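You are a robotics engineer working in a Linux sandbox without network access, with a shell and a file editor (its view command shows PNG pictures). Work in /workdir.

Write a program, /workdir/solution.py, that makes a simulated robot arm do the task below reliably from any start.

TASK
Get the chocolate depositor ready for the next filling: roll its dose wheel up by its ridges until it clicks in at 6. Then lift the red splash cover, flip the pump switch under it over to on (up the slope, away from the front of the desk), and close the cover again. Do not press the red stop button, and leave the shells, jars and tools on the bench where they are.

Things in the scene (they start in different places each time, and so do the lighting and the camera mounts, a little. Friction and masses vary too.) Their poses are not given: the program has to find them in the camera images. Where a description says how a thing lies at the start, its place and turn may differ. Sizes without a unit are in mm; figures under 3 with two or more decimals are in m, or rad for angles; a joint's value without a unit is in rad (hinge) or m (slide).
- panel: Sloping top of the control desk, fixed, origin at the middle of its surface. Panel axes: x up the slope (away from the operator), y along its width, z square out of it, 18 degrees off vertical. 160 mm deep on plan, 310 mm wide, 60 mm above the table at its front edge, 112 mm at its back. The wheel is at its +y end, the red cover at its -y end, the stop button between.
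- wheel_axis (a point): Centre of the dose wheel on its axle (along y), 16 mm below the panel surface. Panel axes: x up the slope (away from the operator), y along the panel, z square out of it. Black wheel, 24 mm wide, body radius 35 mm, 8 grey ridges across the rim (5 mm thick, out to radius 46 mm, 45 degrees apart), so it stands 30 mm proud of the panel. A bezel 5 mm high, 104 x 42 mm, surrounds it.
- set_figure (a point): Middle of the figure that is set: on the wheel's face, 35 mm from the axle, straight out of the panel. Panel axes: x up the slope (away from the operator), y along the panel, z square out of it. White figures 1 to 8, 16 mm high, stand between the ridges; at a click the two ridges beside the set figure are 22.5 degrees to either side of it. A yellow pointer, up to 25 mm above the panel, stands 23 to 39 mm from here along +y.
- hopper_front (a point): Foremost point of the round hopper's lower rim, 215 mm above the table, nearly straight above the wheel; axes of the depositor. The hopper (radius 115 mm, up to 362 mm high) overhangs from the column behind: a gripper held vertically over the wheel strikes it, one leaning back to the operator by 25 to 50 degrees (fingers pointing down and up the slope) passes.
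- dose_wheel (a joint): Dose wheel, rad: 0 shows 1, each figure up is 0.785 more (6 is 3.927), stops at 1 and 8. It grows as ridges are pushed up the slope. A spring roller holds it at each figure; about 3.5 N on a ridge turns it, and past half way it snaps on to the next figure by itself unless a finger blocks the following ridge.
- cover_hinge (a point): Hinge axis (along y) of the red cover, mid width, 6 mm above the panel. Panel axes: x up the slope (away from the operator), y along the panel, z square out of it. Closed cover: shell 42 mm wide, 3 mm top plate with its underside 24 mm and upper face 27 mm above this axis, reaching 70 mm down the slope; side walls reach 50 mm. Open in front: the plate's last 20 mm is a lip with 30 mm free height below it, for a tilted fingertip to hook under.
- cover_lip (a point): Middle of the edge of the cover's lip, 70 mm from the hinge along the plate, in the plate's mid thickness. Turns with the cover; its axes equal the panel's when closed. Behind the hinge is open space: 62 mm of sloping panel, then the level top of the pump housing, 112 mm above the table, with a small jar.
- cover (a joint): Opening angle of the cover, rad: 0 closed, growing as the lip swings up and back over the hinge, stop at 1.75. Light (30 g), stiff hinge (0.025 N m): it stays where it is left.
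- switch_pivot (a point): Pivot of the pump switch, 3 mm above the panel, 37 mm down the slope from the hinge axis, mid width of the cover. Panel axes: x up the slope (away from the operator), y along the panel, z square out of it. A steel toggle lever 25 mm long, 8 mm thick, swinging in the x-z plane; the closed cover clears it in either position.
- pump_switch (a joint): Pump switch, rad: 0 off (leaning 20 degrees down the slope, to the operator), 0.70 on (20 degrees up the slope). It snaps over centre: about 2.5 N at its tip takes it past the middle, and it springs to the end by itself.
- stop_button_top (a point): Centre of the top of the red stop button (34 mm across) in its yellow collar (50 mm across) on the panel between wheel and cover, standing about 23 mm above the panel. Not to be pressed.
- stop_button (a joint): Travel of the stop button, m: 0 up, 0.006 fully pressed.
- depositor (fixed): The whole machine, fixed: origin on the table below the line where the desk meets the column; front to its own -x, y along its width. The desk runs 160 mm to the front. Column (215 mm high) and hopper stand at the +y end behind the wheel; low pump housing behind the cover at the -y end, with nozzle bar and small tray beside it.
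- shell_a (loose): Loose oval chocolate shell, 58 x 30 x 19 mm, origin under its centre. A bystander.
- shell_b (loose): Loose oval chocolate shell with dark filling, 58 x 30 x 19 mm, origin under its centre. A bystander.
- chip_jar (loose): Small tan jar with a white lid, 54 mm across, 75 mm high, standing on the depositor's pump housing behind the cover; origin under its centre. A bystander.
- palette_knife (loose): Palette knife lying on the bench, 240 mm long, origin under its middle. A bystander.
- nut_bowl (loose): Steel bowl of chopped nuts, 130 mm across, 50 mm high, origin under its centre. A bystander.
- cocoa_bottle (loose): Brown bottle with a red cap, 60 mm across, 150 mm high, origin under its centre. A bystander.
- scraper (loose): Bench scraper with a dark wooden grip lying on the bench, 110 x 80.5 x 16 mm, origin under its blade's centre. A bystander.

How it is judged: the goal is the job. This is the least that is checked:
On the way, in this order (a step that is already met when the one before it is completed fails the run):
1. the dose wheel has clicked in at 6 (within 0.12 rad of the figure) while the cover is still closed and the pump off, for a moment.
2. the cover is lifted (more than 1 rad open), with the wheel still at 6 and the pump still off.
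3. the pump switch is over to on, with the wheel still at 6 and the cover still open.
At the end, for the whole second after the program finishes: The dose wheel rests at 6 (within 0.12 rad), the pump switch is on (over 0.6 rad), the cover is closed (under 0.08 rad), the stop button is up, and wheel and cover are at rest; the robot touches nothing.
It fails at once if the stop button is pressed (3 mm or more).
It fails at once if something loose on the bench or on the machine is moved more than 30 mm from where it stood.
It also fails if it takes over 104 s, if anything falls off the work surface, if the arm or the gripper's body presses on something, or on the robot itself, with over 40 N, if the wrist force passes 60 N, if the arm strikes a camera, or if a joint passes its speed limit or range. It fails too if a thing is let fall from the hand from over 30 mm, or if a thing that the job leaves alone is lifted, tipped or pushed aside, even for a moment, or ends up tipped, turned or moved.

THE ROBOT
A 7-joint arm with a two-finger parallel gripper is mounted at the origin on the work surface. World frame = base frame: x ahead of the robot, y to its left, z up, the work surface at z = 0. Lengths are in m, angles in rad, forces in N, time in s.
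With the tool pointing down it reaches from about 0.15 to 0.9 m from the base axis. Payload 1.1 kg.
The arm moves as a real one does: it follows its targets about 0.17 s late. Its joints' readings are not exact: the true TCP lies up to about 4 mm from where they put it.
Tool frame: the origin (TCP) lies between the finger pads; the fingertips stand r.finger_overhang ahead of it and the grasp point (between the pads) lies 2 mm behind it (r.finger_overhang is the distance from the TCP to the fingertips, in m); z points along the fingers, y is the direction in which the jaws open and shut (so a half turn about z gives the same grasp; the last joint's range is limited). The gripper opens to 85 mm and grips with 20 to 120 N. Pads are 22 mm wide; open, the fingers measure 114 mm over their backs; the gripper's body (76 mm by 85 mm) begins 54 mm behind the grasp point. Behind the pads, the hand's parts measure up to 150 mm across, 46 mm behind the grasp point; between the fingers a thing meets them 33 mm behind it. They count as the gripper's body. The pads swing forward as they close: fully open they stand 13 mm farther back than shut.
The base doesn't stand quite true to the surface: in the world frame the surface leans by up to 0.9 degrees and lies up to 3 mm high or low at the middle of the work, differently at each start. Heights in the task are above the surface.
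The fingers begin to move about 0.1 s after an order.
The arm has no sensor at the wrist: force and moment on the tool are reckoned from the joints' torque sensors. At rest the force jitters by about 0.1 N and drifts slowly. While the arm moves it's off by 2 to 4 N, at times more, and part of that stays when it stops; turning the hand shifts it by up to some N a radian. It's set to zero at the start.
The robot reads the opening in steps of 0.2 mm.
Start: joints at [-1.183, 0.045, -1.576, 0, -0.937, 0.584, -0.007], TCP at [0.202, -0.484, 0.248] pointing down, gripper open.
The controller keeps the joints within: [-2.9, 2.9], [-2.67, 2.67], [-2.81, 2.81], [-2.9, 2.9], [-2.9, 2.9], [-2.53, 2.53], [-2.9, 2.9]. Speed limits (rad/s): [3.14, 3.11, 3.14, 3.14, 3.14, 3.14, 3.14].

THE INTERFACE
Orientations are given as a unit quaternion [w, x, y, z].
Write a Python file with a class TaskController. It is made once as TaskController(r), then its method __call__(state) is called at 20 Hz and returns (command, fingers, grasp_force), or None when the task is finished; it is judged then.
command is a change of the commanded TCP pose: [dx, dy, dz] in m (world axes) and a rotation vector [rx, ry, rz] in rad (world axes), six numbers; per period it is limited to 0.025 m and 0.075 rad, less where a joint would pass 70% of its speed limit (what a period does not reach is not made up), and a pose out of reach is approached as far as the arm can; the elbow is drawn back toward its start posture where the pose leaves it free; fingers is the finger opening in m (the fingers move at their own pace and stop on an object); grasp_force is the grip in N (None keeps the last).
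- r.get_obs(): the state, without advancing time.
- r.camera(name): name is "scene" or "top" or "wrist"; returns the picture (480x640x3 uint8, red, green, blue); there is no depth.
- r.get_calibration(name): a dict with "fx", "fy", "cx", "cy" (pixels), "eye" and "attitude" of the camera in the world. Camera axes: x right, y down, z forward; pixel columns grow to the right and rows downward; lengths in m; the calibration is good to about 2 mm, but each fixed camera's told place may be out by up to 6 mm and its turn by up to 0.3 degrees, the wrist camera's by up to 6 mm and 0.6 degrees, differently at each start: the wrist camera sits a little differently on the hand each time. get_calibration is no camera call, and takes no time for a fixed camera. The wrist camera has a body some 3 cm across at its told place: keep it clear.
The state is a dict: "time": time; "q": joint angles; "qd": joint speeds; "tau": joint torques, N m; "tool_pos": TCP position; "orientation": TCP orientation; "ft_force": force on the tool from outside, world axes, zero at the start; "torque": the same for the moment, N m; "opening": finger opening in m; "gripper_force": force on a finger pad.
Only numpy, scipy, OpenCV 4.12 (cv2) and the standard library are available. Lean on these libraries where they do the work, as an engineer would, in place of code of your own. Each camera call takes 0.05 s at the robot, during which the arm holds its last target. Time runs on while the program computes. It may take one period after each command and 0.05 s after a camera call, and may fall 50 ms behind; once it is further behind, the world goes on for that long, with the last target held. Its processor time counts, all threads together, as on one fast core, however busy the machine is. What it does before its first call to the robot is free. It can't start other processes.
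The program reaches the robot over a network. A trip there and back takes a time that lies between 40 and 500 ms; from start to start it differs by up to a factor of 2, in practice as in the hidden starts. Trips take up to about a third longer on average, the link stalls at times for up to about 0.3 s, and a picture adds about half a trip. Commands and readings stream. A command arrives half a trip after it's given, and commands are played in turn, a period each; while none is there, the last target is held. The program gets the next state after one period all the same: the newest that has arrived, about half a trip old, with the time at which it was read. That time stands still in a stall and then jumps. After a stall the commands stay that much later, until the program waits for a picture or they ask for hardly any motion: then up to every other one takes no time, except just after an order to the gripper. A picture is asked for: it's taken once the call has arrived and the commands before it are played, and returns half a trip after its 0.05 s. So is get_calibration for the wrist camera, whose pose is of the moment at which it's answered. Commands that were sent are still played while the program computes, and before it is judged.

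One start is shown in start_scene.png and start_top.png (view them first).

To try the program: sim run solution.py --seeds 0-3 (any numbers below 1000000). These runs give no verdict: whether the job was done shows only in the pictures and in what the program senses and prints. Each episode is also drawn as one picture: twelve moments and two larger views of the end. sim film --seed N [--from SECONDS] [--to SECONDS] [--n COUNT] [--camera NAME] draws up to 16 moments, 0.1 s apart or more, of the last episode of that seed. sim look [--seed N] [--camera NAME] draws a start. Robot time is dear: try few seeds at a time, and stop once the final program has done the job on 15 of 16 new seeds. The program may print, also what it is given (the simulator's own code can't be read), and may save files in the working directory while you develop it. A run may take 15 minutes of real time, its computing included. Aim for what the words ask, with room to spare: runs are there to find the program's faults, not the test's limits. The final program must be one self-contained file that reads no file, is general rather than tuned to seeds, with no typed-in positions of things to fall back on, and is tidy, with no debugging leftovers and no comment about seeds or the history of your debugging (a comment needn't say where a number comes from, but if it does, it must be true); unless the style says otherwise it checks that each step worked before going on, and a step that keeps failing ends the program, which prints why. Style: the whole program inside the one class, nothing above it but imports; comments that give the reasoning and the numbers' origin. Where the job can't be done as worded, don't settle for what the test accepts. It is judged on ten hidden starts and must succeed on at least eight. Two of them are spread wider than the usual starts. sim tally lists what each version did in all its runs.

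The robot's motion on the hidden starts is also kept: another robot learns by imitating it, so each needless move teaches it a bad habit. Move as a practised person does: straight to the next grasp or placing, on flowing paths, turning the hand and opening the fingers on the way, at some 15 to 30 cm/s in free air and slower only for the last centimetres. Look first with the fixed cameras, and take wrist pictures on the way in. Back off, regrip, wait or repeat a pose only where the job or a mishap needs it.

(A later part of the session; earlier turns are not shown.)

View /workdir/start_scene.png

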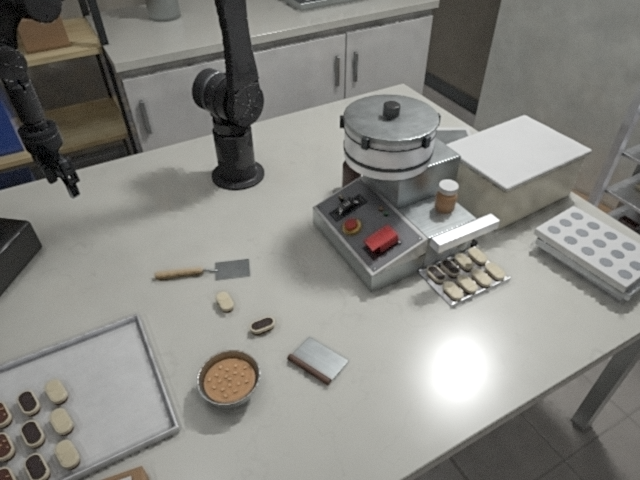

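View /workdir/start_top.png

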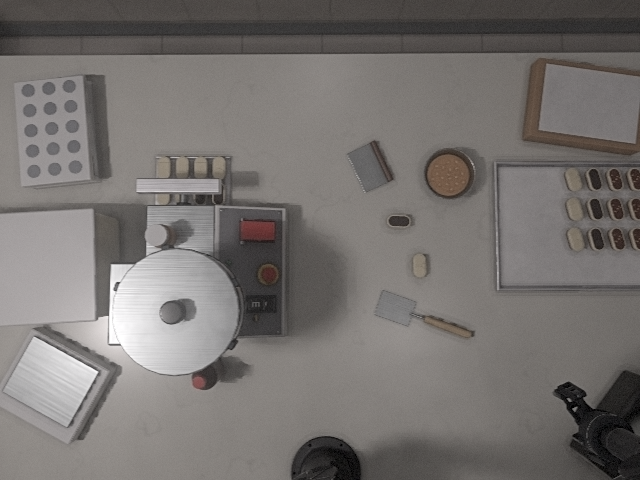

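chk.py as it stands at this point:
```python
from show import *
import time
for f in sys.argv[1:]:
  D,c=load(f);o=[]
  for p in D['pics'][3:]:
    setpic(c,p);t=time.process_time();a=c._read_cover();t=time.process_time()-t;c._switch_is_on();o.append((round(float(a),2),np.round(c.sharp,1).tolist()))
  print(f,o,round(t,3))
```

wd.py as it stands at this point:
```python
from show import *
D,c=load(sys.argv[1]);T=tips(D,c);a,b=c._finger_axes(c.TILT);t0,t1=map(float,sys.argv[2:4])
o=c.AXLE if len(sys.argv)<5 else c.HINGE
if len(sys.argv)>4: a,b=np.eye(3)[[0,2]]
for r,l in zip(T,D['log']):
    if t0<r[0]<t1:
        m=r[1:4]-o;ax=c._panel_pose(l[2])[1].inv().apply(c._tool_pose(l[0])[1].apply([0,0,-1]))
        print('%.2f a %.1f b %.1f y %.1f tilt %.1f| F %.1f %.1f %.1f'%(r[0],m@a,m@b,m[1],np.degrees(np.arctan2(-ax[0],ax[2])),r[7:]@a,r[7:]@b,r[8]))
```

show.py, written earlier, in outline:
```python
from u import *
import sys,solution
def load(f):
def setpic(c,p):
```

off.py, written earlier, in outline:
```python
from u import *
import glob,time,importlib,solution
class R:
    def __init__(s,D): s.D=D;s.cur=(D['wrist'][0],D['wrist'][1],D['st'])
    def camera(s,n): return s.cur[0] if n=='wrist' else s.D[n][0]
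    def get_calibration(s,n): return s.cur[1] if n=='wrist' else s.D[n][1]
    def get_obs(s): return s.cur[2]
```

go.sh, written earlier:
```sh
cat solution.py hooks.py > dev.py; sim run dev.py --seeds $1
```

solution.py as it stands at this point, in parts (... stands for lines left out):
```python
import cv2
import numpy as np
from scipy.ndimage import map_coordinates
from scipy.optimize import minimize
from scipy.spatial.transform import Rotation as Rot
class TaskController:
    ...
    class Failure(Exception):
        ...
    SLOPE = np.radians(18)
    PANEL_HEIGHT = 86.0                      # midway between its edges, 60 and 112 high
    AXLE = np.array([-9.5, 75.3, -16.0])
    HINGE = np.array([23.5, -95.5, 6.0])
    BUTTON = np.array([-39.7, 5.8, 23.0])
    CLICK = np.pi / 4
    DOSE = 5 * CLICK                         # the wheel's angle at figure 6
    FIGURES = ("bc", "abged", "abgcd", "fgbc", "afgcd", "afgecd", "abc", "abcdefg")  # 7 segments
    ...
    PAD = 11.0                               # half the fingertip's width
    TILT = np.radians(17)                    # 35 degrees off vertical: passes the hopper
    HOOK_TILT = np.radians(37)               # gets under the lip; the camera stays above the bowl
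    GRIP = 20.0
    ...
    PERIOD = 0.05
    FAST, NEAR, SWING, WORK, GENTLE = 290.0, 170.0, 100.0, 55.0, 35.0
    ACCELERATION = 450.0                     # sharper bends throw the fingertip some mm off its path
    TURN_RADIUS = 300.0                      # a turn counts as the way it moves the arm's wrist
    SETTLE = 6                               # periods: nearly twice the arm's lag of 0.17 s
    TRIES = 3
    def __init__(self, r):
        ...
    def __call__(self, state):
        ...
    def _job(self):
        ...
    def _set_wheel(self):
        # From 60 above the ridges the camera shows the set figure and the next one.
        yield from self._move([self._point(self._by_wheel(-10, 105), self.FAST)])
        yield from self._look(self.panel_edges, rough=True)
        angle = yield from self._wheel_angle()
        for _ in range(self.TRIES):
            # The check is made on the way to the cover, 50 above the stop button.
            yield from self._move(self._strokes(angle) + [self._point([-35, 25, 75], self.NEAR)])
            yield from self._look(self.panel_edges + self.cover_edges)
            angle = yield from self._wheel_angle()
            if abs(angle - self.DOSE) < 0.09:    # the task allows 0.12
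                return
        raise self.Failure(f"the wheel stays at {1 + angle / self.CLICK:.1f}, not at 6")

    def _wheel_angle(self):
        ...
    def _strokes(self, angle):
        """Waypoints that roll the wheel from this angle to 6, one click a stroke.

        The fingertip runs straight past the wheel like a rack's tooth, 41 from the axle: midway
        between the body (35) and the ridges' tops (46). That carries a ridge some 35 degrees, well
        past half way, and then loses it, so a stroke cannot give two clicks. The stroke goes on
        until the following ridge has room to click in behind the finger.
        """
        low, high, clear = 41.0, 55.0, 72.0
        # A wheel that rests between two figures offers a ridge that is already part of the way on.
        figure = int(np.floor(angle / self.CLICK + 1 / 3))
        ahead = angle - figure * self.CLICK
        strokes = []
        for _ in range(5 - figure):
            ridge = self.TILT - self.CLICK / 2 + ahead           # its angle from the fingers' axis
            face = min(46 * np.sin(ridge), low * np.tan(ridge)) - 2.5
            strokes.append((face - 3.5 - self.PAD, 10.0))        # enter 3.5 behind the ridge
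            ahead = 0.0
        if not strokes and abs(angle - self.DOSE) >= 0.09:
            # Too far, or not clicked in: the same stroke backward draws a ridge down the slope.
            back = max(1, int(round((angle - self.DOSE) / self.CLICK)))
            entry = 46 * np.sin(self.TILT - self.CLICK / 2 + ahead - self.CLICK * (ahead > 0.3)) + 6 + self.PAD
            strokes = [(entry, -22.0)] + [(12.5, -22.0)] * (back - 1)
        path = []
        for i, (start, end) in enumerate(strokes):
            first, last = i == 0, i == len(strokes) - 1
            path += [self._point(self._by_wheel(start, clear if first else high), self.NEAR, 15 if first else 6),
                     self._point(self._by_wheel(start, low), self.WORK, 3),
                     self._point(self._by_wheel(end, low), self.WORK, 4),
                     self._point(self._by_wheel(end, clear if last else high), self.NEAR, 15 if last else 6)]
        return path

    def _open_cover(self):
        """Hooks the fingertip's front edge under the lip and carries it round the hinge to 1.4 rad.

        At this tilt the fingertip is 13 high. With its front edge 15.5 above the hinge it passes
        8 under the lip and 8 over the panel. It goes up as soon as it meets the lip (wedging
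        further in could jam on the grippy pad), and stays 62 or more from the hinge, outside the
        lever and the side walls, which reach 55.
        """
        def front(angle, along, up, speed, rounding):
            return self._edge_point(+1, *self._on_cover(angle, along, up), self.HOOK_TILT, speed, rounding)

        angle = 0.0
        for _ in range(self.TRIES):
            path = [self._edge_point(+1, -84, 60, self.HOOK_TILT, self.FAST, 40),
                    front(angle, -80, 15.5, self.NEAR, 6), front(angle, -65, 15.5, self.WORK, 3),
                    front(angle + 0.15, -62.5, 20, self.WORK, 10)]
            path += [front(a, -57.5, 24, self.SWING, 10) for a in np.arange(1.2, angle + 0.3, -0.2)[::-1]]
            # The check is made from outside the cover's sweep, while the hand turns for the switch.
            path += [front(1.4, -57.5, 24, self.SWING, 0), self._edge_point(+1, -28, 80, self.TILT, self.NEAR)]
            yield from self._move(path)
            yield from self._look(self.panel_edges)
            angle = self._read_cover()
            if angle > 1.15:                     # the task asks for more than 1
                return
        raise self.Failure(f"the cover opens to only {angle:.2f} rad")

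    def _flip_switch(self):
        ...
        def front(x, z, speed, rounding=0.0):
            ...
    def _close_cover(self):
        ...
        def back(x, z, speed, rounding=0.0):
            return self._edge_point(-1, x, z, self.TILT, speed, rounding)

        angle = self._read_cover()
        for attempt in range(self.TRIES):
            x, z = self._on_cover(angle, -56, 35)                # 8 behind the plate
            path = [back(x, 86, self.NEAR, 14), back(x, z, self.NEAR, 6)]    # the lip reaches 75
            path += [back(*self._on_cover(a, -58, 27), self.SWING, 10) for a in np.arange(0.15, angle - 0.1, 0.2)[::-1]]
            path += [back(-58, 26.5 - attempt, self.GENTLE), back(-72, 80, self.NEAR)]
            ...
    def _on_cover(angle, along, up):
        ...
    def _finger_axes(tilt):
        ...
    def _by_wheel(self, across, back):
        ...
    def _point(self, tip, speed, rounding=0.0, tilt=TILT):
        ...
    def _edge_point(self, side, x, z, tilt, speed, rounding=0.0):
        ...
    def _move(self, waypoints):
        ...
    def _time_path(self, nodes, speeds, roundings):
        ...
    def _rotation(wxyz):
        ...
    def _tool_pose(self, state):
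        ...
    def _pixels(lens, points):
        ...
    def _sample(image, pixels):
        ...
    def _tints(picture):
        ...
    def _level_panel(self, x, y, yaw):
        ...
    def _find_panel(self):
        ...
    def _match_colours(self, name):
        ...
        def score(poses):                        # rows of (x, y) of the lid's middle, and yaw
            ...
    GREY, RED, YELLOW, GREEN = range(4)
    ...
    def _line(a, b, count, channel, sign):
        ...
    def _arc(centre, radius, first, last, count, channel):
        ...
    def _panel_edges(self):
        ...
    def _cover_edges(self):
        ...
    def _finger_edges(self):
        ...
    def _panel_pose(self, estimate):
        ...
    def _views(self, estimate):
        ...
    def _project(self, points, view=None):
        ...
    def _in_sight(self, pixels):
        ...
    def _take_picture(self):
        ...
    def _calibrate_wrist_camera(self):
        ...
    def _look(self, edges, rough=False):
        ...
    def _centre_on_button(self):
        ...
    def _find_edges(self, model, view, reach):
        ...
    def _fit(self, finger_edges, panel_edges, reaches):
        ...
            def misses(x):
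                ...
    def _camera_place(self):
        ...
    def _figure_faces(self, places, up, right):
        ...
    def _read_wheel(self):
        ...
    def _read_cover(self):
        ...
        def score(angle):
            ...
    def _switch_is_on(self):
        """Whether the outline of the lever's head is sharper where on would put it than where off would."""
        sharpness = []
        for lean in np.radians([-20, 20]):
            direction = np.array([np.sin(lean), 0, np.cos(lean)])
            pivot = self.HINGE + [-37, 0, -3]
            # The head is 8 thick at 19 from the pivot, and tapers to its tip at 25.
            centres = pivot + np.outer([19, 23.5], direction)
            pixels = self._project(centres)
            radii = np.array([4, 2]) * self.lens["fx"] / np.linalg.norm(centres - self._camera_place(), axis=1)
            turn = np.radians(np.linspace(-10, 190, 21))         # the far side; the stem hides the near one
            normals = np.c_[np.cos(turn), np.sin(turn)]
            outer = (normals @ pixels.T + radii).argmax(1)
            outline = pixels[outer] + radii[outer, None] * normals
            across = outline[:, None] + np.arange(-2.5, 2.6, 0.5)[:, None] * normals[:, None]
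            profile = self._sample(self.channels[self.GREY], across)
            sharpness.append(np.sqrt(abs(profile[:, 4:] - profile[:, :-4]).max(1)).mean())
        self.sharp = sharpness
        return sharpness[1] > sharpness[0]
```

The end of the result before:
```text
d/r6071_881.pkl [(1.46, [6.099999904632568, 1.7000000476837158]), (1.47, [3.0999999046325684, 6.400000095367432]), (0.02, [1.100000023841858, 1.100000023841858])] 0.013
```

```bash
cd /workdir; sh go.sh 2,3,29,39 2>&1 | tail -80
```

```text
seed 2: ran (23.32 s, 0.11 s of it while the program computed)
  peaks (forces smoothed over 0.04 s; joint_speed as a share of its limit): {'wrist_N': 5.35, 'joint_speed': 0.21}
  printed:
    fit t=0.0 q=0.98 d [0. 0. 0.] track [ 0.1 -0.3  0.4]
    fit t=4.1 q=0.85 d [ 4.5  5.5 -2.9] track [ 0.  -0.7  0.9]
    wheel [91.    1.2   0.65]
    fit t=10.1 q=0.84 d [-0.   0.   0.5] track [-0.3 -0.1  0.7]
    wheel [226.     1.37   1.03]
    fit t=14.9 q=0.76 d [-0.2  0.9  0.4] track [-0.1 -0.4  0.2]
    cover 1.49
    fit t=17.8 q=0.74 d [-0.4  0.4  0.2] track [-0.2 -0.4  0. ]
    switch True [3.78 8.25]
    cover 1.46
    fit t=21.5 q=0.75 d [ 0.2 -0.1 -0.2] track [-0.  -0.   0.2]
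    cover 0.02
    Done at 21.5 s: wheel at 6, pump on, cover closed.
    d/r5809_229.pkl yaw 80.0
seed 3: ran (24.58 s, 0.05 s of it while the program computed)
  peaks (forces smoothed over 0.04 s; joint_speed as a share of its limit): {'wrist_N': 4.85, 'joint_speed': 0.24}
  printed:
    fit t=0.0 q=0.88 d [0. 0. 0.] track [-0.  0.  0.]
    fit t=4.1 q=0.85 d [ 2.2  8.5 -4.1] track [-0.  -0.7  0.9]
    wheel [67.    0.71  0.54]
    fit t=11.3 q=0.88 d [0.  0.3 0.4] track [-0.4 -0.5  0.9]
    wheel [226.     1.17   0.9 ]
    fit t=16.1 q=0.80 d [-0.7  0.5  0.1] track [-0.  -0.4  0.2]
    cover 1.53
    fit t=19.1 q=0.82 d [-0.1  0.5  0.3] track [-0.2 -0.5  0. ]
    switch True [3.64 5.67]
    cover 1.45
    fit t=22.8 q=0.85 d [ 0.1 -0.2  0.2] track [-0.2 -0.1  0.3]
    cover 0.04
    Done at 22.8 s: wheel at 6, pump on, cover closed.
    d/r6068_125.pkl yaw 103.0
seed 29: ran (24.84 s, 0.06 s of it while the program computed)
  peaks (forces smoothed over 0.04 s; joint_speed as a share of its limit): {'wrist_N': 5.45, 'joint_speed': 0.2}
  printed:
    fit t=0.0 q=0.98 d [0. 0. 0.] track [-0.  0. -0.]
    fit t=4.3 q=0.87 d [ 3.8  2.2 -1.7] track [ 0.2 -0.7  0.8]
    wheel [46.    1.12  0.62]
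    fit t=11.7 q=0.85 d [ 0.1 -0.3  0.8] track [-0.4  0.2  0.6]
    wheel [226.     1.36   1.04]
    fit t=16.5 q=0.76 d [-0.7  1.2 -0.3] track [ 0.3 -0.5  0.5]
    cover 1.50
    fit t=19.4 q=0.71 d [0.2 0.2 0.2] track [-0.1 -0.3  0.1]
    switch True [4.13 7.12]
    cover 1.47
    fit t=23.1 q=0.75 d [ 0.  -0.4 -0.1] track [ 0.  -0.   0.2]
    cover 0.03
    Done at 23.1 s: wheel at 6, pump on, cover closed.
    d/r5781_347.pkl yaw 64.0
seed 39: ran (22.02 s)
  peaks (forces smoothed over 0.04 s; joint_speed as a share of its limit): {'wrist_N': 5.06, 'joint_speed': 0.22}
  printed:
    fit t=0.0 q=0.95 d [0. 0. 0.] track [ 0.1 -0.3  0.4]
    fit t=4.2 q=0.80 d [ 1.   2.5 -0.3] track [ 0.  -0.7  0.9]
    wheel [136.    1.    0.7]
    fit t=8.7 q=0.87 d [0.3 0.  0.7] track [-0.5 -0.4  0.5]
    wheel [225.     1.26   1.07]
    fit t=13.5 q=0.76 d [-1.1  0.4  0.2] track [-0.  -0.4  0.3]
    cover 1.43
    fit t=16.6 q=0.74 d [-0.2  0.3 -0.1] track [-0.2 -0.5 -0. ]
    switch True [3.75 8.68]
    cover 1.39
    fit t=20.3 q=0.80 d [ 0.2 -0.2 -0. ] track [-0.1 -0.1  0.4]
    cover 0.03
    Done at 20.3 s: wheel at 6, pump on, cover closed.
    d/r5102_1263.pkl yaw 116.0
seed 2 drawn, picture: /workdir/pics/film_10_2.png
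seed 3 drawn, picture: /workdir/pics/film_10_3.png
seed 29 drawn, picture: /workdir/pics/film_10_29.png
seed 39 drawn, picture: /workdir/pics/film_10_39.png
4 run
```

```bash
cd /workdir; F="d/r5809_229.pkl d/r6068_125.pkl d/r5781_347.pkl d/r5102_1263.pkl"; python3 chk.py $F; python3 show.py d/r6068_125.pkl; python3 wd.py d/r6068_125.pkl 21.2 22.5 c;  python3 - $F <<'E'
from show import *
rows=[]
for f in sys.argv[1:]:
    D,c=load(f);rows.append(np.hstack([p['im'][120:440,120:480] for p in D['pics'][1:]]))
save('m.png',np.vstack(rows))
E
```

View /workdir/m.png

View /workdir/m2.png

```text
d/r5809_229.pkl [(1.49, [5.900000095367432, 1.7000000476837158]), (1.46, [3.799999952316284, 8.300000190734863]), (0.02, [1.2000000476837158, 1.100000023841858])] 0.012
d/r6068_125.pkl [(1.53, [6.699999809265137, 2.200000047683716]), (1.45, [3.5999999046325684, 5.699999809265137]), (0.04, [1.100000023841858, 1.2000000476837158])] 0.012
d/r5781_347.pkl [(1.5, [5.699999809265137, 1.5]), (1.47, [4.099999904632568, 7.099999904632568]), (0.03, [1.100000023841858, 1.100000023841858])] 0.012
d/r5102_1263.pkl [(1.43, [6.5, 2.0]), (1.39, [3.700000047683716, 8.699999809265137]), (0.03, [1.100000023841858, 1.100000023841858])] 0.012
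21.21 a 4.0 b 66.4 y -0.4 tilt 17.0| F -0.8 -0.9 1.0
21.28 a -3.8 b 65.3 y -0.4 tilt 17.0| F -1.0 0.7 1.0
21.34 a -9.5 b 63.8 y -0.5 tilt 16.9| F -1.3 -0.8 -0.5
21.39 a -14.3 b 62.1 y -0.5 tilt 16.9| F -2.9 -0.0 -0.8
21.43 a -18.1 b 60.4 y -0.5 tilt 16.9| F -2.1 -0.2 -1.1
21.48 a -22.5 b 58.0 y -0.5 tilt 16.9| F -1.3 -0.4 0.6
21.53 a -26.7 b 55.3 y -0.4 tilt 16.9| F -1.7 0.1 -0.5
21.58 a -30.5 b 52.3 y -0.2 tilt 16.9| F -2.0 -0.6 0.9
21.61 a -32.3 b 50.7 y -0.1 tilt 16.9| F -2.2 -0.0 1.3
21.68 a -36.5 b 46.1 y 0.4 tilt 17.0| F -1.8 -0.3 0.0
21.73 a -39.5 b 42.2 y 1.0 tilt 17.0| F -0.8 0.4 -1.5
21.78 a -41.7 b 39.3 y 1.0 tilt 17.0| F -1.3 0.5 0.1
21.84 a -43.5 b 36.8 y 0.8 tilt 17.0| F 0.4 0.6 0.1
21.89 a -44.7 b 35.1 y 0.4 tilt 17.0| F -1.0 -0.4 0.1
21.93 a -45.5 b 34.0 y 0.0 tilt 17.0| F -1.2 -0.3 0.5
21.98 a -46.3 b 33.0 y -0.3 tilt 16.9| F -1.0 -0.9 0.2
22.04 a -46.9 b 32.3 y -0.5 tilt 16.9| F -1.1 -0.9 -0.4
22.09 a -47.1 b 32.0 y -0.6 tilt 16.9| F -1.0 -1.5 0.0
22.13 a -47.3 b 32.0 y -0.6 tilt 16.9| F -1.2 -1.2 0.1
22.19 a -47.7 b 32.1 y -0.5 tilt 16.9| F -1.3 -1.0 -0.1
22.23 a -48.2 b 32.2 y -0.4 tilt 16.9| F -1.0 -1.3 0.2
22.29 a -49.6 b 34.2 y -0.6 tilt 16.8| F -0.5 -1.8 -1.4
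22.33 a -50.6 b 36.8 y -0.6 tilt 16.8| F 0.5 -0.6 -0.3
22.39 a -52.0 b 41.9 y -0.5 tilt 16.9| F -0.2 -1.5 0.7
22.43 a -52.9 b 45.5 y -0.5 tilt 16.9| F -0.2 -1.8 0.8
22.48 a -54.9 b 52.5 y -0.4 tilt 16.9| F -1.6 -1.2 1.7
```

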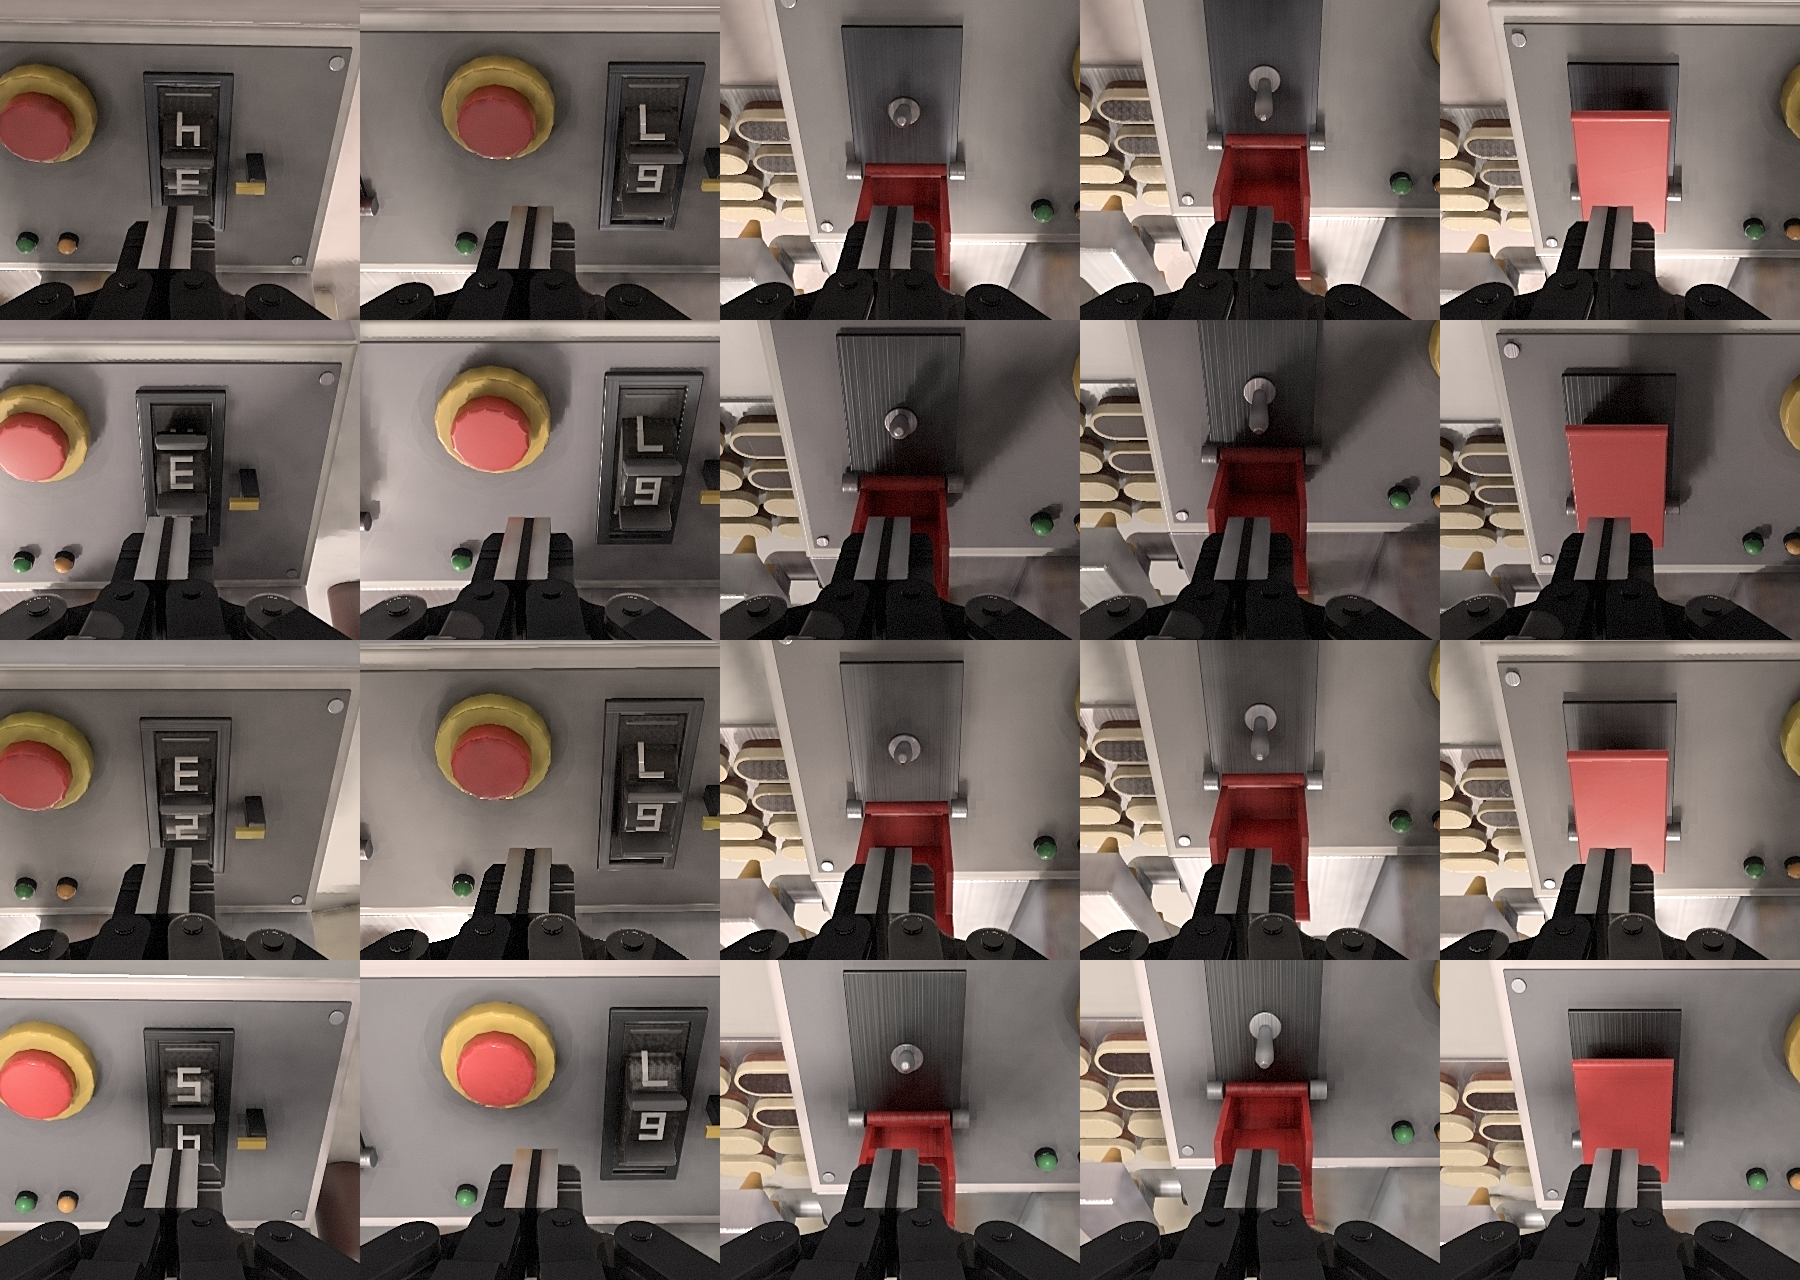

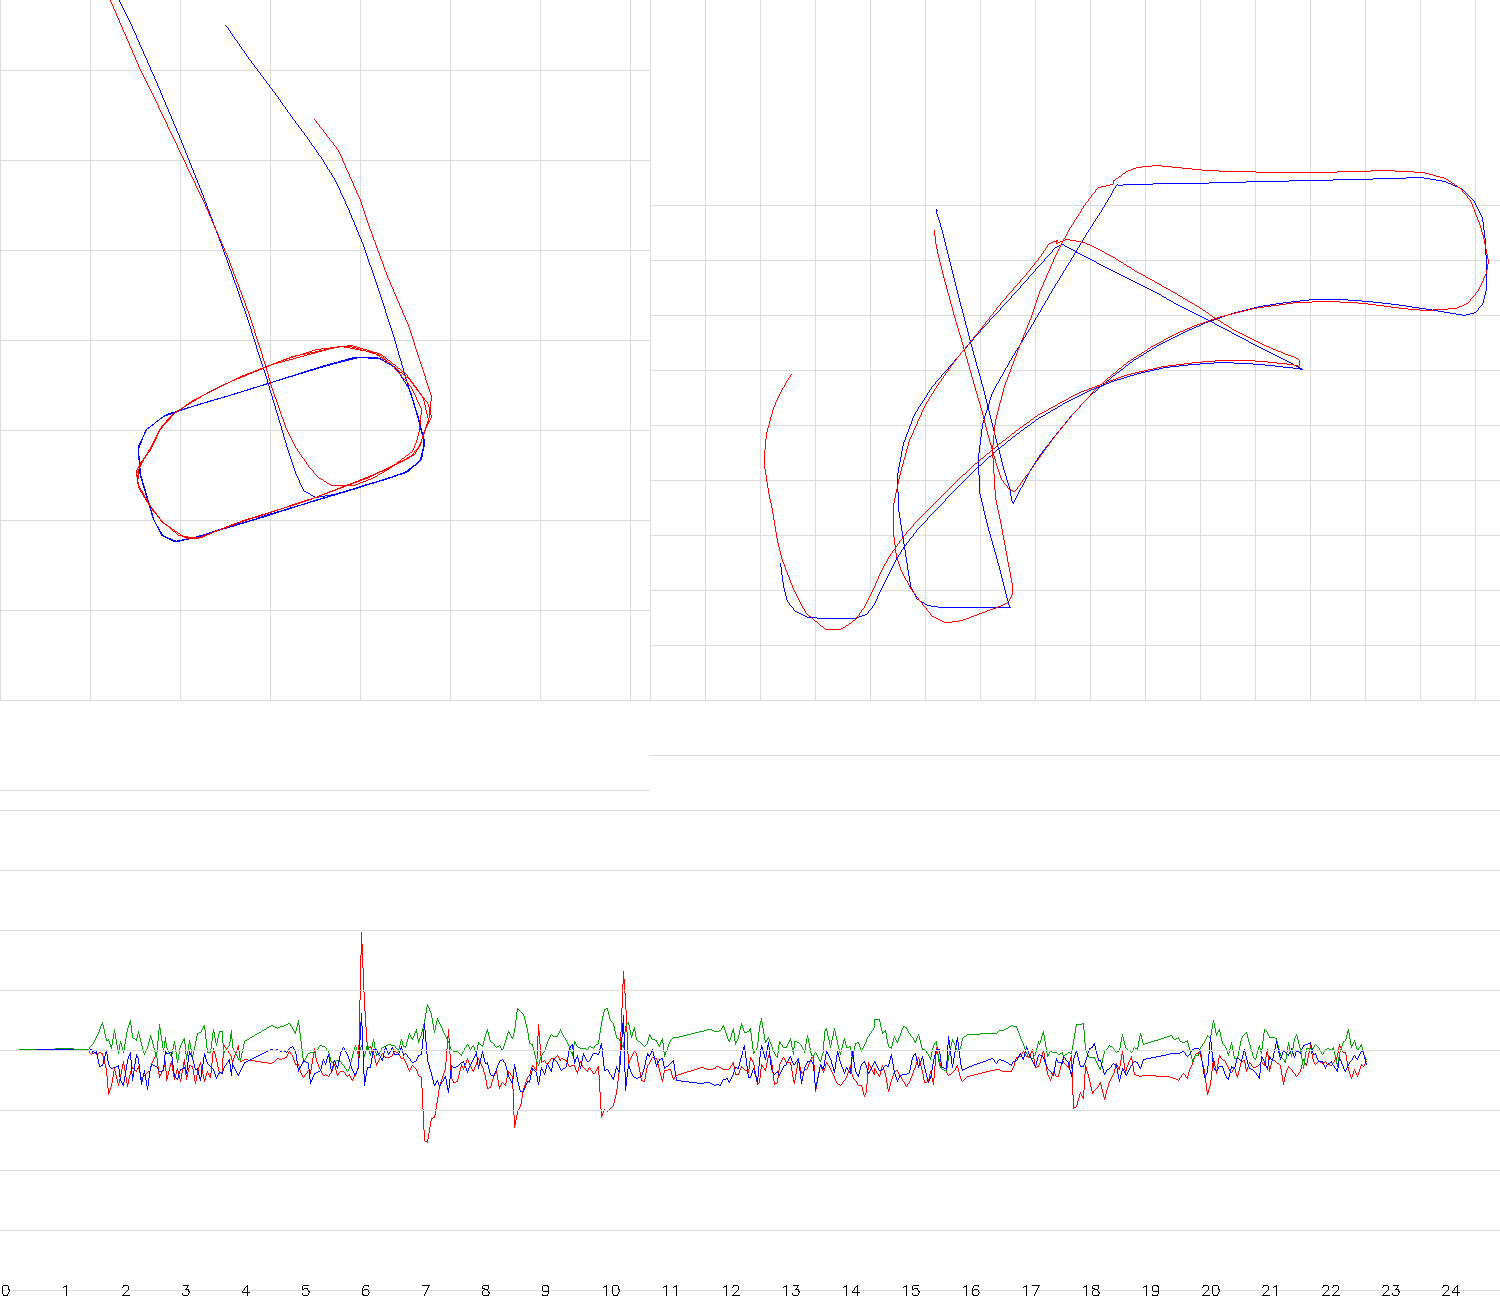

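```bash
cd /workdir; python3 - <<'E'
s=open('solution.py').read()
s=s.replace("self._by_wheel(-10, 105), self.FAST","self._by_wheel(3, 112), self.FAST").replace("From 60 above the ridges","From 66 above the ridges")
s=s.replace("for _ in range(5 - figure):","for _ in range(round(self.DOSE / self.CLICK) - figure):")
s=s.replace("front(angle, -80, 15.5, self.NEAR, 6), front(angle, -65, 15.5,","front(angle, -80, 16.5, self.NEAR, 6), front(angle, -65, 16.5,")
s=s.replace("edge 15.5 above the hinge it passes\n        8 under the lip and 8 over the panel","edge 16.5 above the hinge it passes\n        7 under the lip and 9 over the panel")
s=s.replace("back(-58, 26.5 - attempt, self.GENTLE)","back(-58, 24.8 - attempt, self.GENTLE)")
s=s.replace("""until that face lies level.\"\"\"""","""until the cover is down. The last
        point lies 2 deeper, as friction in the joints holds the arm about that much short.\"\"\"""")
s=s.replace("        return sharpness[1] > sharpness[0]","        # The ratio was about 0.3 in pictures of off, and 1.5 or more in pictures of on.\n        return sharpness[1] > 0.7 * sharpness[0]")
open('solution.py','w').write(s)
E
python3 - <<'E'
from off import *
for f in sorted(glob.glob('d/p*.pkl')):
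    D=pickle.load(open(f,'rb'));r,c=start(D);r.cur=D['views'][1];list(c._look(c.panel_edges,True));o=[]
    for i in (0,1,4,5,6):
        r.cur=D['views'][i];list(c._look(c.panel_edges));o.append(round(float(c._read_cover()),3))
    print('closed cover reads',o)
E
cat > inj.py <<'E'

_H=TaskController
class TaskController(_H):
    def _job(s):
        s.target=s._tool_pose(s.state);s._find_panel();s._calibrate_wrist_camera()
        yield from s._move([s._point(s._by_wheel(3,112),s.FAST)]);yield from s._look(s.panel_edges,rough=True)
        for goal in (0,7):
            s.DOSE=goal*s.CLICK;a=s._read_wheel()
            yield from s._move(s._strokes(a)+[s._point(s._by_wheel(3,112),s.NEAR)]);yield from s._look(s.panel_edges)
        s.DOSE=5*s.CLICK
        yield from s._set_wheel()
        # each first try is spoilt so that the retry runs
        mv=s._move
        def once(f):
            def g(w):
                s._move=mv;return mv(f(w))
            s._move=g
        once(lambda w:w[:6]+[s._edge_point(1,-75,55,s.HOOK_TILT,100,10),w[-1]]);yield from s._open_cover()
        once(lambda w:[(p-[9*(i==2),0,0],*r) for i,(p,*r) in enumerate(w)]);yield from s._flip_switch()
        once(lambda w:w[:-4]+w[-1:]);yield from s._close_cover()
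E
cat solution.py hooks.py inj.py > dev2.py; sim run dev2.py --seeds 25
```

```text
closed cover reads [0.01, 0.01, 0.02, 0.01, 0.02]
closed cover reads [0.0, 0.01, 0.01, 0.0, 0.02]
closed cover reads [0.0, 0.01, 0.01, 0.02, 0.02]
seed 25: ran (46.93 s, 0.06 s of it while the program computed)
  peaks (forces smoothed over 0.04 s; joint_speed as a share of its limit): {'wrist_N': 13.4, 'joint_speed': 0.2}
  printed:
    fit t=0.0 q=1.00 d [0. 0. 0.] track [0. 0. 0.]
    fit t=4.2 q=0.81 d [ 3.4  1.8 -1.5] track [ 0.1 -0.6  0.8]
    wheel [46.    1.16  0.72]
    fit t=7.2 q=0.77 d [-0.1 -0.2  0.3] track [-0.  -0.2  0.4]
    wheel [1.   1.35 0.95]
    fit t=19.0 q=0.80 d [-0.2  0.1 -0.2] track [0.  0.  0.4]
    fit t=19.8 q=0.78 d [ 1.2  1.  -0.1] track [ 0.1 -0.4  0.9]
    wheel [315.     1.31   0.94]
    fit t=24.5 q=0.87 d [0.4 0.5 0.1] track [-0.3 -0.2  0.7]
    wheel [225.     1.27   1.03]
    fit t=29.1 q=0.80 d [0.2 1.  0.1] track [-0.3 -0.7  0.2]
    cover 0.62
    fit t=33.2 q=0.79 d [-0.2 -0.1 -0.1] track [ 0.2 -0.5  0.2]
    cover 1.40
    fit t=36.0 q=0.79 d [0.  0.4 0. ] track [-0.  -0.3  0.5]
    switch False [7.32 2.83]
    fit t=39.1 q=0.74 d [-0.5  0.8 -0.1] track [-0.1 -0.4 -0. ]
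    switch True [4.25 5.47]
    cover 1.45
    fit t=42.1 q=0.82 d [ 0.5 -0.9 -0.2] track [0.  0.1 0.4]
    cover 0.57
    fit t=45.1 q=0.80 d [-0.   0.3 -0.2] track [ 0.  -0.   0.2]
    cover 0.03
    d/r5928_58.pkl yaw 69.0
seed 25 drawn, picture: /workdir/pics/film_11_25.png
1 run
```

```bash
cd /workdir; python3 - <<'E'
from show import *
D,c=load('d/r5928_58.pkl');T=tips(D,c);F=np.linalg.norm(T[:,7:],axis=1)
for r in T[F>8.5]: print(r[[0,1,2,3,7,8,9]].round(1))
print('lowest camera z',min((c._tool_pose(l[0])[0]+c._tool_pose(l[0])[1].apply(c.mount[0]))[2] for l in D['log']))
E
python3 wd.py d/r5928_58.pkl 44.2 44.8 c; sim film --seed 25 --from 26.5 --to 29.5 --n 8
```

```text
[  6.  -13.4  75.6  26.2   4.4   4.    6.5]
[ 12.5 -16.   76.4  24.3   8.3   1.    4.5]
[ 14.  -15.7  76.4  24.4  13.4   4.5   3.9]
[ 22.  -38.9  74.   19.1  -8.9   1.3  -4.2]
[ 44.3 -22.7 -95.8  36.7  -0.3   3.4  14.2]
[ 44.3 -22.7 -96.   36.6  -1.1   5.1  16.4]
[ 44.4 -22.8 -96.   36.7  -0.2   6.2  15.1]
[ 44.4 -22.8 -96.1  36.7   0.5   6.8  14.9]
[ 44.5 -22.8 -96.1  36.7   1.7   7.1  13.2]
[ 44.5 -22.9 -96.2  36.8   4.1   7.5  11.1]
[ 44.6 -23.1 -96.1  37.    5.9   5.6   7. ]
lowest camera z 98.59877159731874
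44.22 a -46.0 b 31.5 y -0.2 tilt 16.9| F -0.0 3.6 2.2
44.26 a -46.2 b 30.7 y -0.3 tilt 16.9| F -0.3 14.2 3.4
44.30 a -46.2 b 30.6 y -0.5 tilt 17.0| F -1.1 16.4 5.1
44.36 a -46.3 b 30.7 y -0.5 tilt 17.0| F -0.2 15.1 6.2
44.42 a -46.3 b 30.7 y -0.6 tilt 17.0| F 0.5 14.9 6.8
44.47 a -46.3 b 30.7 y -0.6 tilt 17.1| F 1.7 13.2 7.1
44.51 a -46.4 b 30.8 y -0.7 tilt 17.1| F 4.1 11.1 7.5
44.56 a -46.6 b 31.0 y -0.6 tilt 17.1| F 5.9 7.0 5.6
44.62 a -48.0 b 31.4 y -1.0 tilt 17.1| F 0.9 1.7 3.1
44.67 a -49.7 b 33.0 y -0.4 tilt 17.1| F 1.2 1.9 2.5
44.72 a -51.5 b 36.8 y 1.3 tilt 17.1| F 1.4 0.0 2.3
44.76 a -53.0 b 41.8 y 1.8 tilt 17.1| F 0.3 -0.1 2.5
picture: /workdir/pics/part_0_25.png
```

View /workdir/pics/part_0_25.png

```bash
cd /workdir; cat solution.py | sed -n 1,260p
```

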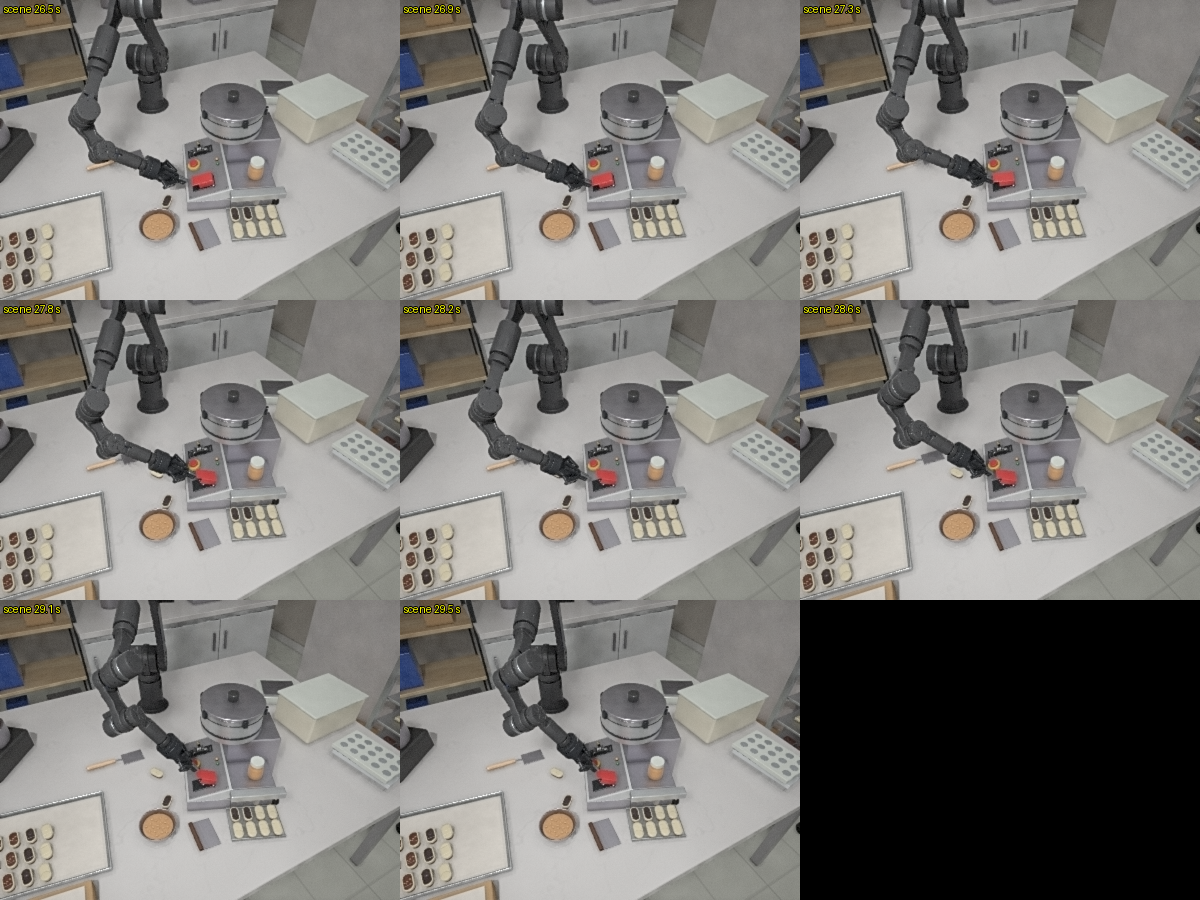

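```text
import cv2
import numpy as np
from scipy.ndimage import map_coordinates
from scipy.optimize import minimize
from scipy.spatial.transform import Rotation as Rot


class TaskController:
    """Sets the dose wheel to 6, lifts the cover, flips the pump switch, closes the cover.

    The shut fingers serve as one 22 mm wide fingertip for all four jobs. The fixed cameras find
    the panel roughly; the wrist camera then measures it against the fingers themselves, which
    cancels the errors of the camera mount and of the joint readings. Each job is checked in a
    wrist picture taken on the way to the next one.

    Lengths are in mm. Unless said otherwise, points are in panel axes (x up the slope, y along
    the width, z out of it), and "tilt" is the fingers' lean back from the panel's normal.
    """

    class Failure(Exception):
        """A step that keeps failing; the message says why."""

    # The machine. Sizes are from the task; places on the panel were measured in wrist pictures.
    SLOPE = np.radians(18)
    PANEL_HEIGHT = 86.0                      # midway between its edges, 60 and 112 high
    AXLE = np.array([-9.5, 75.3, -16.0])
    HINGE = np.array([23.5, -95.5, 6.0])
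    BUTTON = np.array([-39.7, 5.8, 23.0])
    CLICK = np.pi / 4
    DOSE = 5 * CLICK                         # the wheel's angle at figure 6
    FIGURES = ("bc", "abged", "abgcd", "fgbc", "afgcd", "afgecd", "abc", "abcdefg")  # 7 segments

    # The hand.
    PAD = 11.0                               # half the fingertip's width
    TILT = np.radians(17)                    # 35 degrees off vertical: passes the hopper
    HOOK_TILT = np.radians(37)               # gets under the lip; the camera stays above the bowl
    GRIP = 20.0

    # Motion, in mm/s and mm/s^2.
    PERIOD = 0.05
    FAST, NEAR, SWING, WORK, GENTLE = 290.0, 170.0, 100.0, 55.0, 35.0
    ACCELERATION = 450.0                     # sharper bends throw the fingertip some mm off its path
    TURN_RADIUS = 300.0                      # a turn counts as the way it moves the arm's wrist
    SETTLE = 6                               # periods: nearly twice the arm's lag of 0.17 s
    TRIES = 3

    def __init__(self, r):
        self.r = r
        self.overhang = 1000 * r.finger_overhang
        self.panel_edges = self._panel_edges()
        self.cover_edges = self._cover_edges()
        self.open_edges, self.shut_edges = self._finger_edges()
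        self.steps = self._job()

    def __call__(self, state):
        self.state = state
        try:
            command = next(self.steps, None)
        except self.Failure as why:
            print(f"Stopped at {state['time']:.1f} s: {why}")
            return None
        return None if command is None else (command, 0.0, self.GRIP)

    # ------------------------------------------------------------------ the job

    def _job(self):
        self.target = self._tool_pose(self.state)
        self._find_panel()
        self._calibrate_wrist_camera()
        yield from self._set_wheel()
        yield from self._open_cover()
        yield from self._flip_switch()
        yield from self._close_cover()
        print(f"Done at {self.state['time']:.1f} s: wheel at 6, pump on, cover closed.")

    def _set_wheel(self):
        # From 66 above the ridges the camera shows the set figure and the next one.
        yield from self._move([self._point(self._by_wheel(3, 112), self.FAST)])
        yield from self._look(self.panel_edges, rough=True)
        angle = yield from self._wheel_angle()
        for _ in range(self.TRIES):
            # The check is made on the way to the cover, 50 above the stop button.
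            yield from self._move(self._strokes(angle) + [self._point([-35, 25, 75], self.NEAR)])
            yield from self._look(self.panel_edges + self.cover_edges)
            angle = yield from self._wheel_angle()
            if abs(angle - self.DOSE) < 0.09:    # the task allows 0.12
                return
        raise self.Failure(f"the wheel stays at {1 + angle / self.CLICK:.1f}, not at 6")

    def _wheel_angle(self):
        for _ in range(self.TRIES):
            angle = self._read_wheel()
            if angle is not None:
                return angle
            yield from self._look(self.panel_edges)
        raise self.Failure("the wheel's figures cannot be read")

    def _strokes(self, angle):
        """Waypoints that roll the wheel from this angle to 6, one click a stroke.

        The fingertip runs straight past the wheel like a rack's tooth, 41 from the axle: midway
        between the body (35) and the ridges' tops (46). That carries a ridge some 35 degrees, well
        past half way, and then loses it, so a stroke cannot give two clicks. The stroke goes on
        until the following ridge has room to click in behind the finger.
        """
        low, high, clear = 41.0, 55.0, 72.0
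        # A wheel that rests between two figures offers a ridge that is already part of the way on.
        figure = int(np.floor(angle / self.CLICK + 1 / 3))
        ahead = angle - figure * self.CLICK
        strokes = []
        for _ in range(round(self.DOSE / self.CLICK) - figure):
            ridge = self.TILT - self.CLICK / 2 + ahead           # its angle from the fingers' axis
            face = min(46 * np.sin(ridge), low * np.tan(ridge)) - 2.5
            strokes.append((face - 3.5 - self.PAD, 10.0))        # enter 3.5 behind the ridge
            ahead = 0.0
        if not strokes and abs(angle - self.DOSE) >= 0.09:
            # Too far, or not clicked in: the same stroke backward draws a ridge down the slope.
            back = max(1, int(round((angle - self.DOSE) / self.CLICK)))
            entry = 46 * np.sin(self.TILT - self.CLICK / 2 + ahead - self.CLICK * (ahead > 0.3)) + 6 + self.PAD
            strokes = [(entry, -22.0)] + [(12.5, -22.0)] * (back - 1)
        path = []
        for i, (start, end) in enumerate(strokes):
            first, last = i == 0, i == len(strokes) - 1
            path += [self._point(self._by_wheel(start, clear if first else high), self.NEAR, 15 if first else 6),
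                     self._point(self._by_wheel(start, low), self.WORK, 3),
                     self._point(self._by_wheel(end, low), self.WORK, 4),
                     self._point(self._by_wheel(end, clear if last else high), self.NEAR, 15 if last else 6)]
        return path

    def _open_cover(self):
        """Hooks the fingertip's front edge under the lip and carries it round the hinge to 1.4 rad.

        At this tilt the fingertip is 13 high. With its front edge 16.5 above the hinge it passes
        7 under the lip and 9 over the panel. It goes up as soon as it meets the lip (wedging
        further in could jam on the grippy pad), and stays 62 or more from the hinge, outside the
        lever and the side walls, which reach 55.
        """
        def front(angle, along, up, speed, rounding):
            return self._edge_point(+1, *self._on_cover(angle, along, up), self.HOOK_TILT, speed, rounding)

        angle = 0.0
        for _ in range(self.TRIES):
            path = [self._edge_point(+1, -84, 60, self.HOOK_TILT, self.FAST, 40),
                    front(angle, -80, 16.5, self.NEAR, 6), front(angle, -65, 16.5, self.WORK, 3),
                    front(angle + 0.15, -62.5, 20, self.WORK, 10)]
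            path += [front(a, -57.5, 24, self.SWING, 10) for a in np.arange(1.2, angle + 0.3, -0.2)[::-1]]
            # The check is made from outside the cover's sweep, while the hand turns for the switch.
            path += [front(1.4, -57.5, 24, self.SWING, 0), self._edge_point(+1, -28, 80, self.TILT, self.NEAR)]
            yield from self._move(path)
            yield from self._look(self.panel_edges)
            angle = self._read_cover()
            if angle > 1.15:                     # the task asks for more than 1
                return
        raise self.Failure(f"the cover opens to only {angle:.2f} rad")

    def _flip_switch(self):
        """Pushes the lever 17 above its pivot. There the fingertip meets it at -48 from the hinge,
        takes it over the middle at -41 and would press it on its stop at -35."""
        def front(x, z, speed, rounding=0.0):
            return self._edge_point(+1, x, z, self.TILT, speed, rounding)

        for attempt in range(self.TRIES):
            # The check is made on the way up over the lip.
            yield from self._move([front(-60, 45, self.NEAR, 20), front(-55, 14, self.NEAR, 5),
                                   front(-37.5 + attempt, 14, self.WORK), front(-46, 45, self.NEAR, 15),
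                                   front(-18, 91, self.NEAR)])
            yield from self._look(self.panel_edges)
            if self._switch_is_on():
                return
        raise self.Failure("the pump switch stays off")

    def _close_cover(self):
        """Reaches over the lip and draws the cover down with the fingertip's back edge, 12 in from
        the lip on the plate's upper face (27 above the hinge), until the cover is down. The last
        point lies 2 deeper, as friction in the joints holds the arm about that much short."""
        def back(x, z, speed, rounding=0.0):
            return self._edge_point(-1, x, z, self.TILT, speed, rounding)

        angle = self._read_cover()
        for attempt in range(self.TRIES):
            x, z = self._on_cover(angle, -56, 35)                # 8 behind the plate
            path = [back(x, 86, self.NEAR, 14), back(x, z, self.NEAR, 6)]    # the lip reaches 75
            path += [back(*self._on_cover(a, -58, 27), self.SWING, 10) for a in np.arange(0.15, angle - 0.1, 0.2)[::-1]]
            path += [back(-58, 24.8 - attempt, self.GENTLE), back(-72, 80, self.NEAR)]
            yield from self._move(path)
            yield from self._look(self.panel_edges)
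            angle = self._read_cover()
            if angle < 0.05:                     # the task allows 0.08
                return
        raise self.Failure(f"the cover stays {angle:.2f} rad open")

    @staticmethod
    def _on_cover(angle, along, up):
        """(x, z) from the hinge of the point that is at (along, up) while the cover is closed."""
        c, s = np.cos(angle), np.sin(angle)
        return along * c + up * s, up * c - along * s

    # ------------------------------------------------------------------ motion

    @staticmethod
    def _finger_axes(tilt):
        """Unit vectors across the fingertip (up the slope) and back along the fingers."""
        c, s = np.cos(tilt), np.sin(tilt)
        return np.array([c, 0, s]), np.array([-s, 0, c])

    def _by_wheel(self, across, back):
        """The point at these distances from the axle, along the fingers' axes."""
        a, b = self._finger_axes(self.TILT)
        return self.AXLE + across * a + back * b

    def _point(self, tip, speed, rounding=0.0, tilt=TILT):
        """Waypoint: middle of the fingertip, tilt, speed on the way there, corner rounding."""
        return np.asarray(tip, float), tilt, speed, rounding

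    def _edge_point(self, side, x, z, tilt, speed, rounding=0.0):
        """Waypoint with the fingertip's front (+1) or back (-1) edge at (x, z) from the hinge."""
        tip = self.HINGE + [x, 0, z] - side * self.PAD * self._finger_axes(tilt)[0]
        return self._point(tip, speed, rounding, tilt)

    def _move(self, waypoints):
        """Commands for one flowing motion through the waypoints, from rest to rest."""
        origin, axes = self._panel_pose(self.estimate)
        square = Rot.from_euler("y", np.pi)      # fingers into the panel, camera down the slope
        position, turn = self.target
        tip = axes.inv().apply(position + turn.apply([0, 0, self.overhang]) - origin)
        nodes = [np.r_[tip, self.TURN_RADIUS * (axes.inv() * turn * square.inv()).as_rotvec()]]
        nodes += [np.r_[w[0], 0, -self.TURN_RADIUS * w[1], 0] for w in waypoints]
        poses = self._time_path(np.array(nodes), [w[2] for w in waypoints], [w[3] for w in waypoints])
        turns = axes * Rot.from_rotvec(poses[:, 3:] / self.TURN_RADIUS) * square
        positions = origin + axes.apply(poses[:, :3]) - turns.apply([0, 0, self.overhang])
        for next_position, next_turn in zip(positions, turns):
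            position, turn = self.target
            self.target = next_position, next_turn
            yield np.r_[(next_position - position) / 1000, (next_turn * turn.inv()).as_rotvec()]

    def _time_path(self, nodes, speeds, roundings):
        """Rounds a polyline's corners and samples it once a period within the speed limits."""
        legs = np.diff(nodes, axis=0)
        lengths = np.maximum(np.linalg.norm(legs, axis=1), 1e-6)
        along = legs / lengths[:, None]
        points, limits = [nodes[:1]], [[0.0]]
        for i, node in enumerate(nodes[1:]):
            last = i == len(legs) - 1
            cut = 0.0 if last else min(roundings[i], 0.49 * lengths[i], 0.49 * lengths[i + 1])
            begin, end = points[-1][-1], node - cut * along[i]
            t = np.linspace(0, 1, 3 + int(np.linalg.norm(end - begin)))[1:, None]
            points.append(begin + t * (end - begin))
            limits.append(np.full(len(t), speeds[i]))
            if cut:                              # a quadratic Bezier curve round the corner
                t = np.linspace(0, 1, 6 + int(2 * cut))[1:, None]
                points.append(node - (1 - t) ** 2 * cut * along[i] + t ** 2 * cut * along[i + 1])
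                limits.append(np.linspace(speeds[i], speeds[i + 1], len(t)))
            else:
                limits[-1][-1] = 0.0
        points, speed = np.vstack(points), np.concatenate(limits)
        steps = np.diff(points, axis=0)
        ds = np.maximum(np.linalg.norm(steps, axis=1), 1e-9)
        bend = np.linalg.norm(np.diff(steps / ds[:, None], axis=0), axis=1) / (0.5 * (ds[1:] + ds[:-1]))
        speed[1:-1] = np.minimum(speed[1:-1], np.sqrt(self.ACCELERATION / (bend + 1e-9)))
        # v^2 may change by at most 2 a s, going forward and going backward.
```

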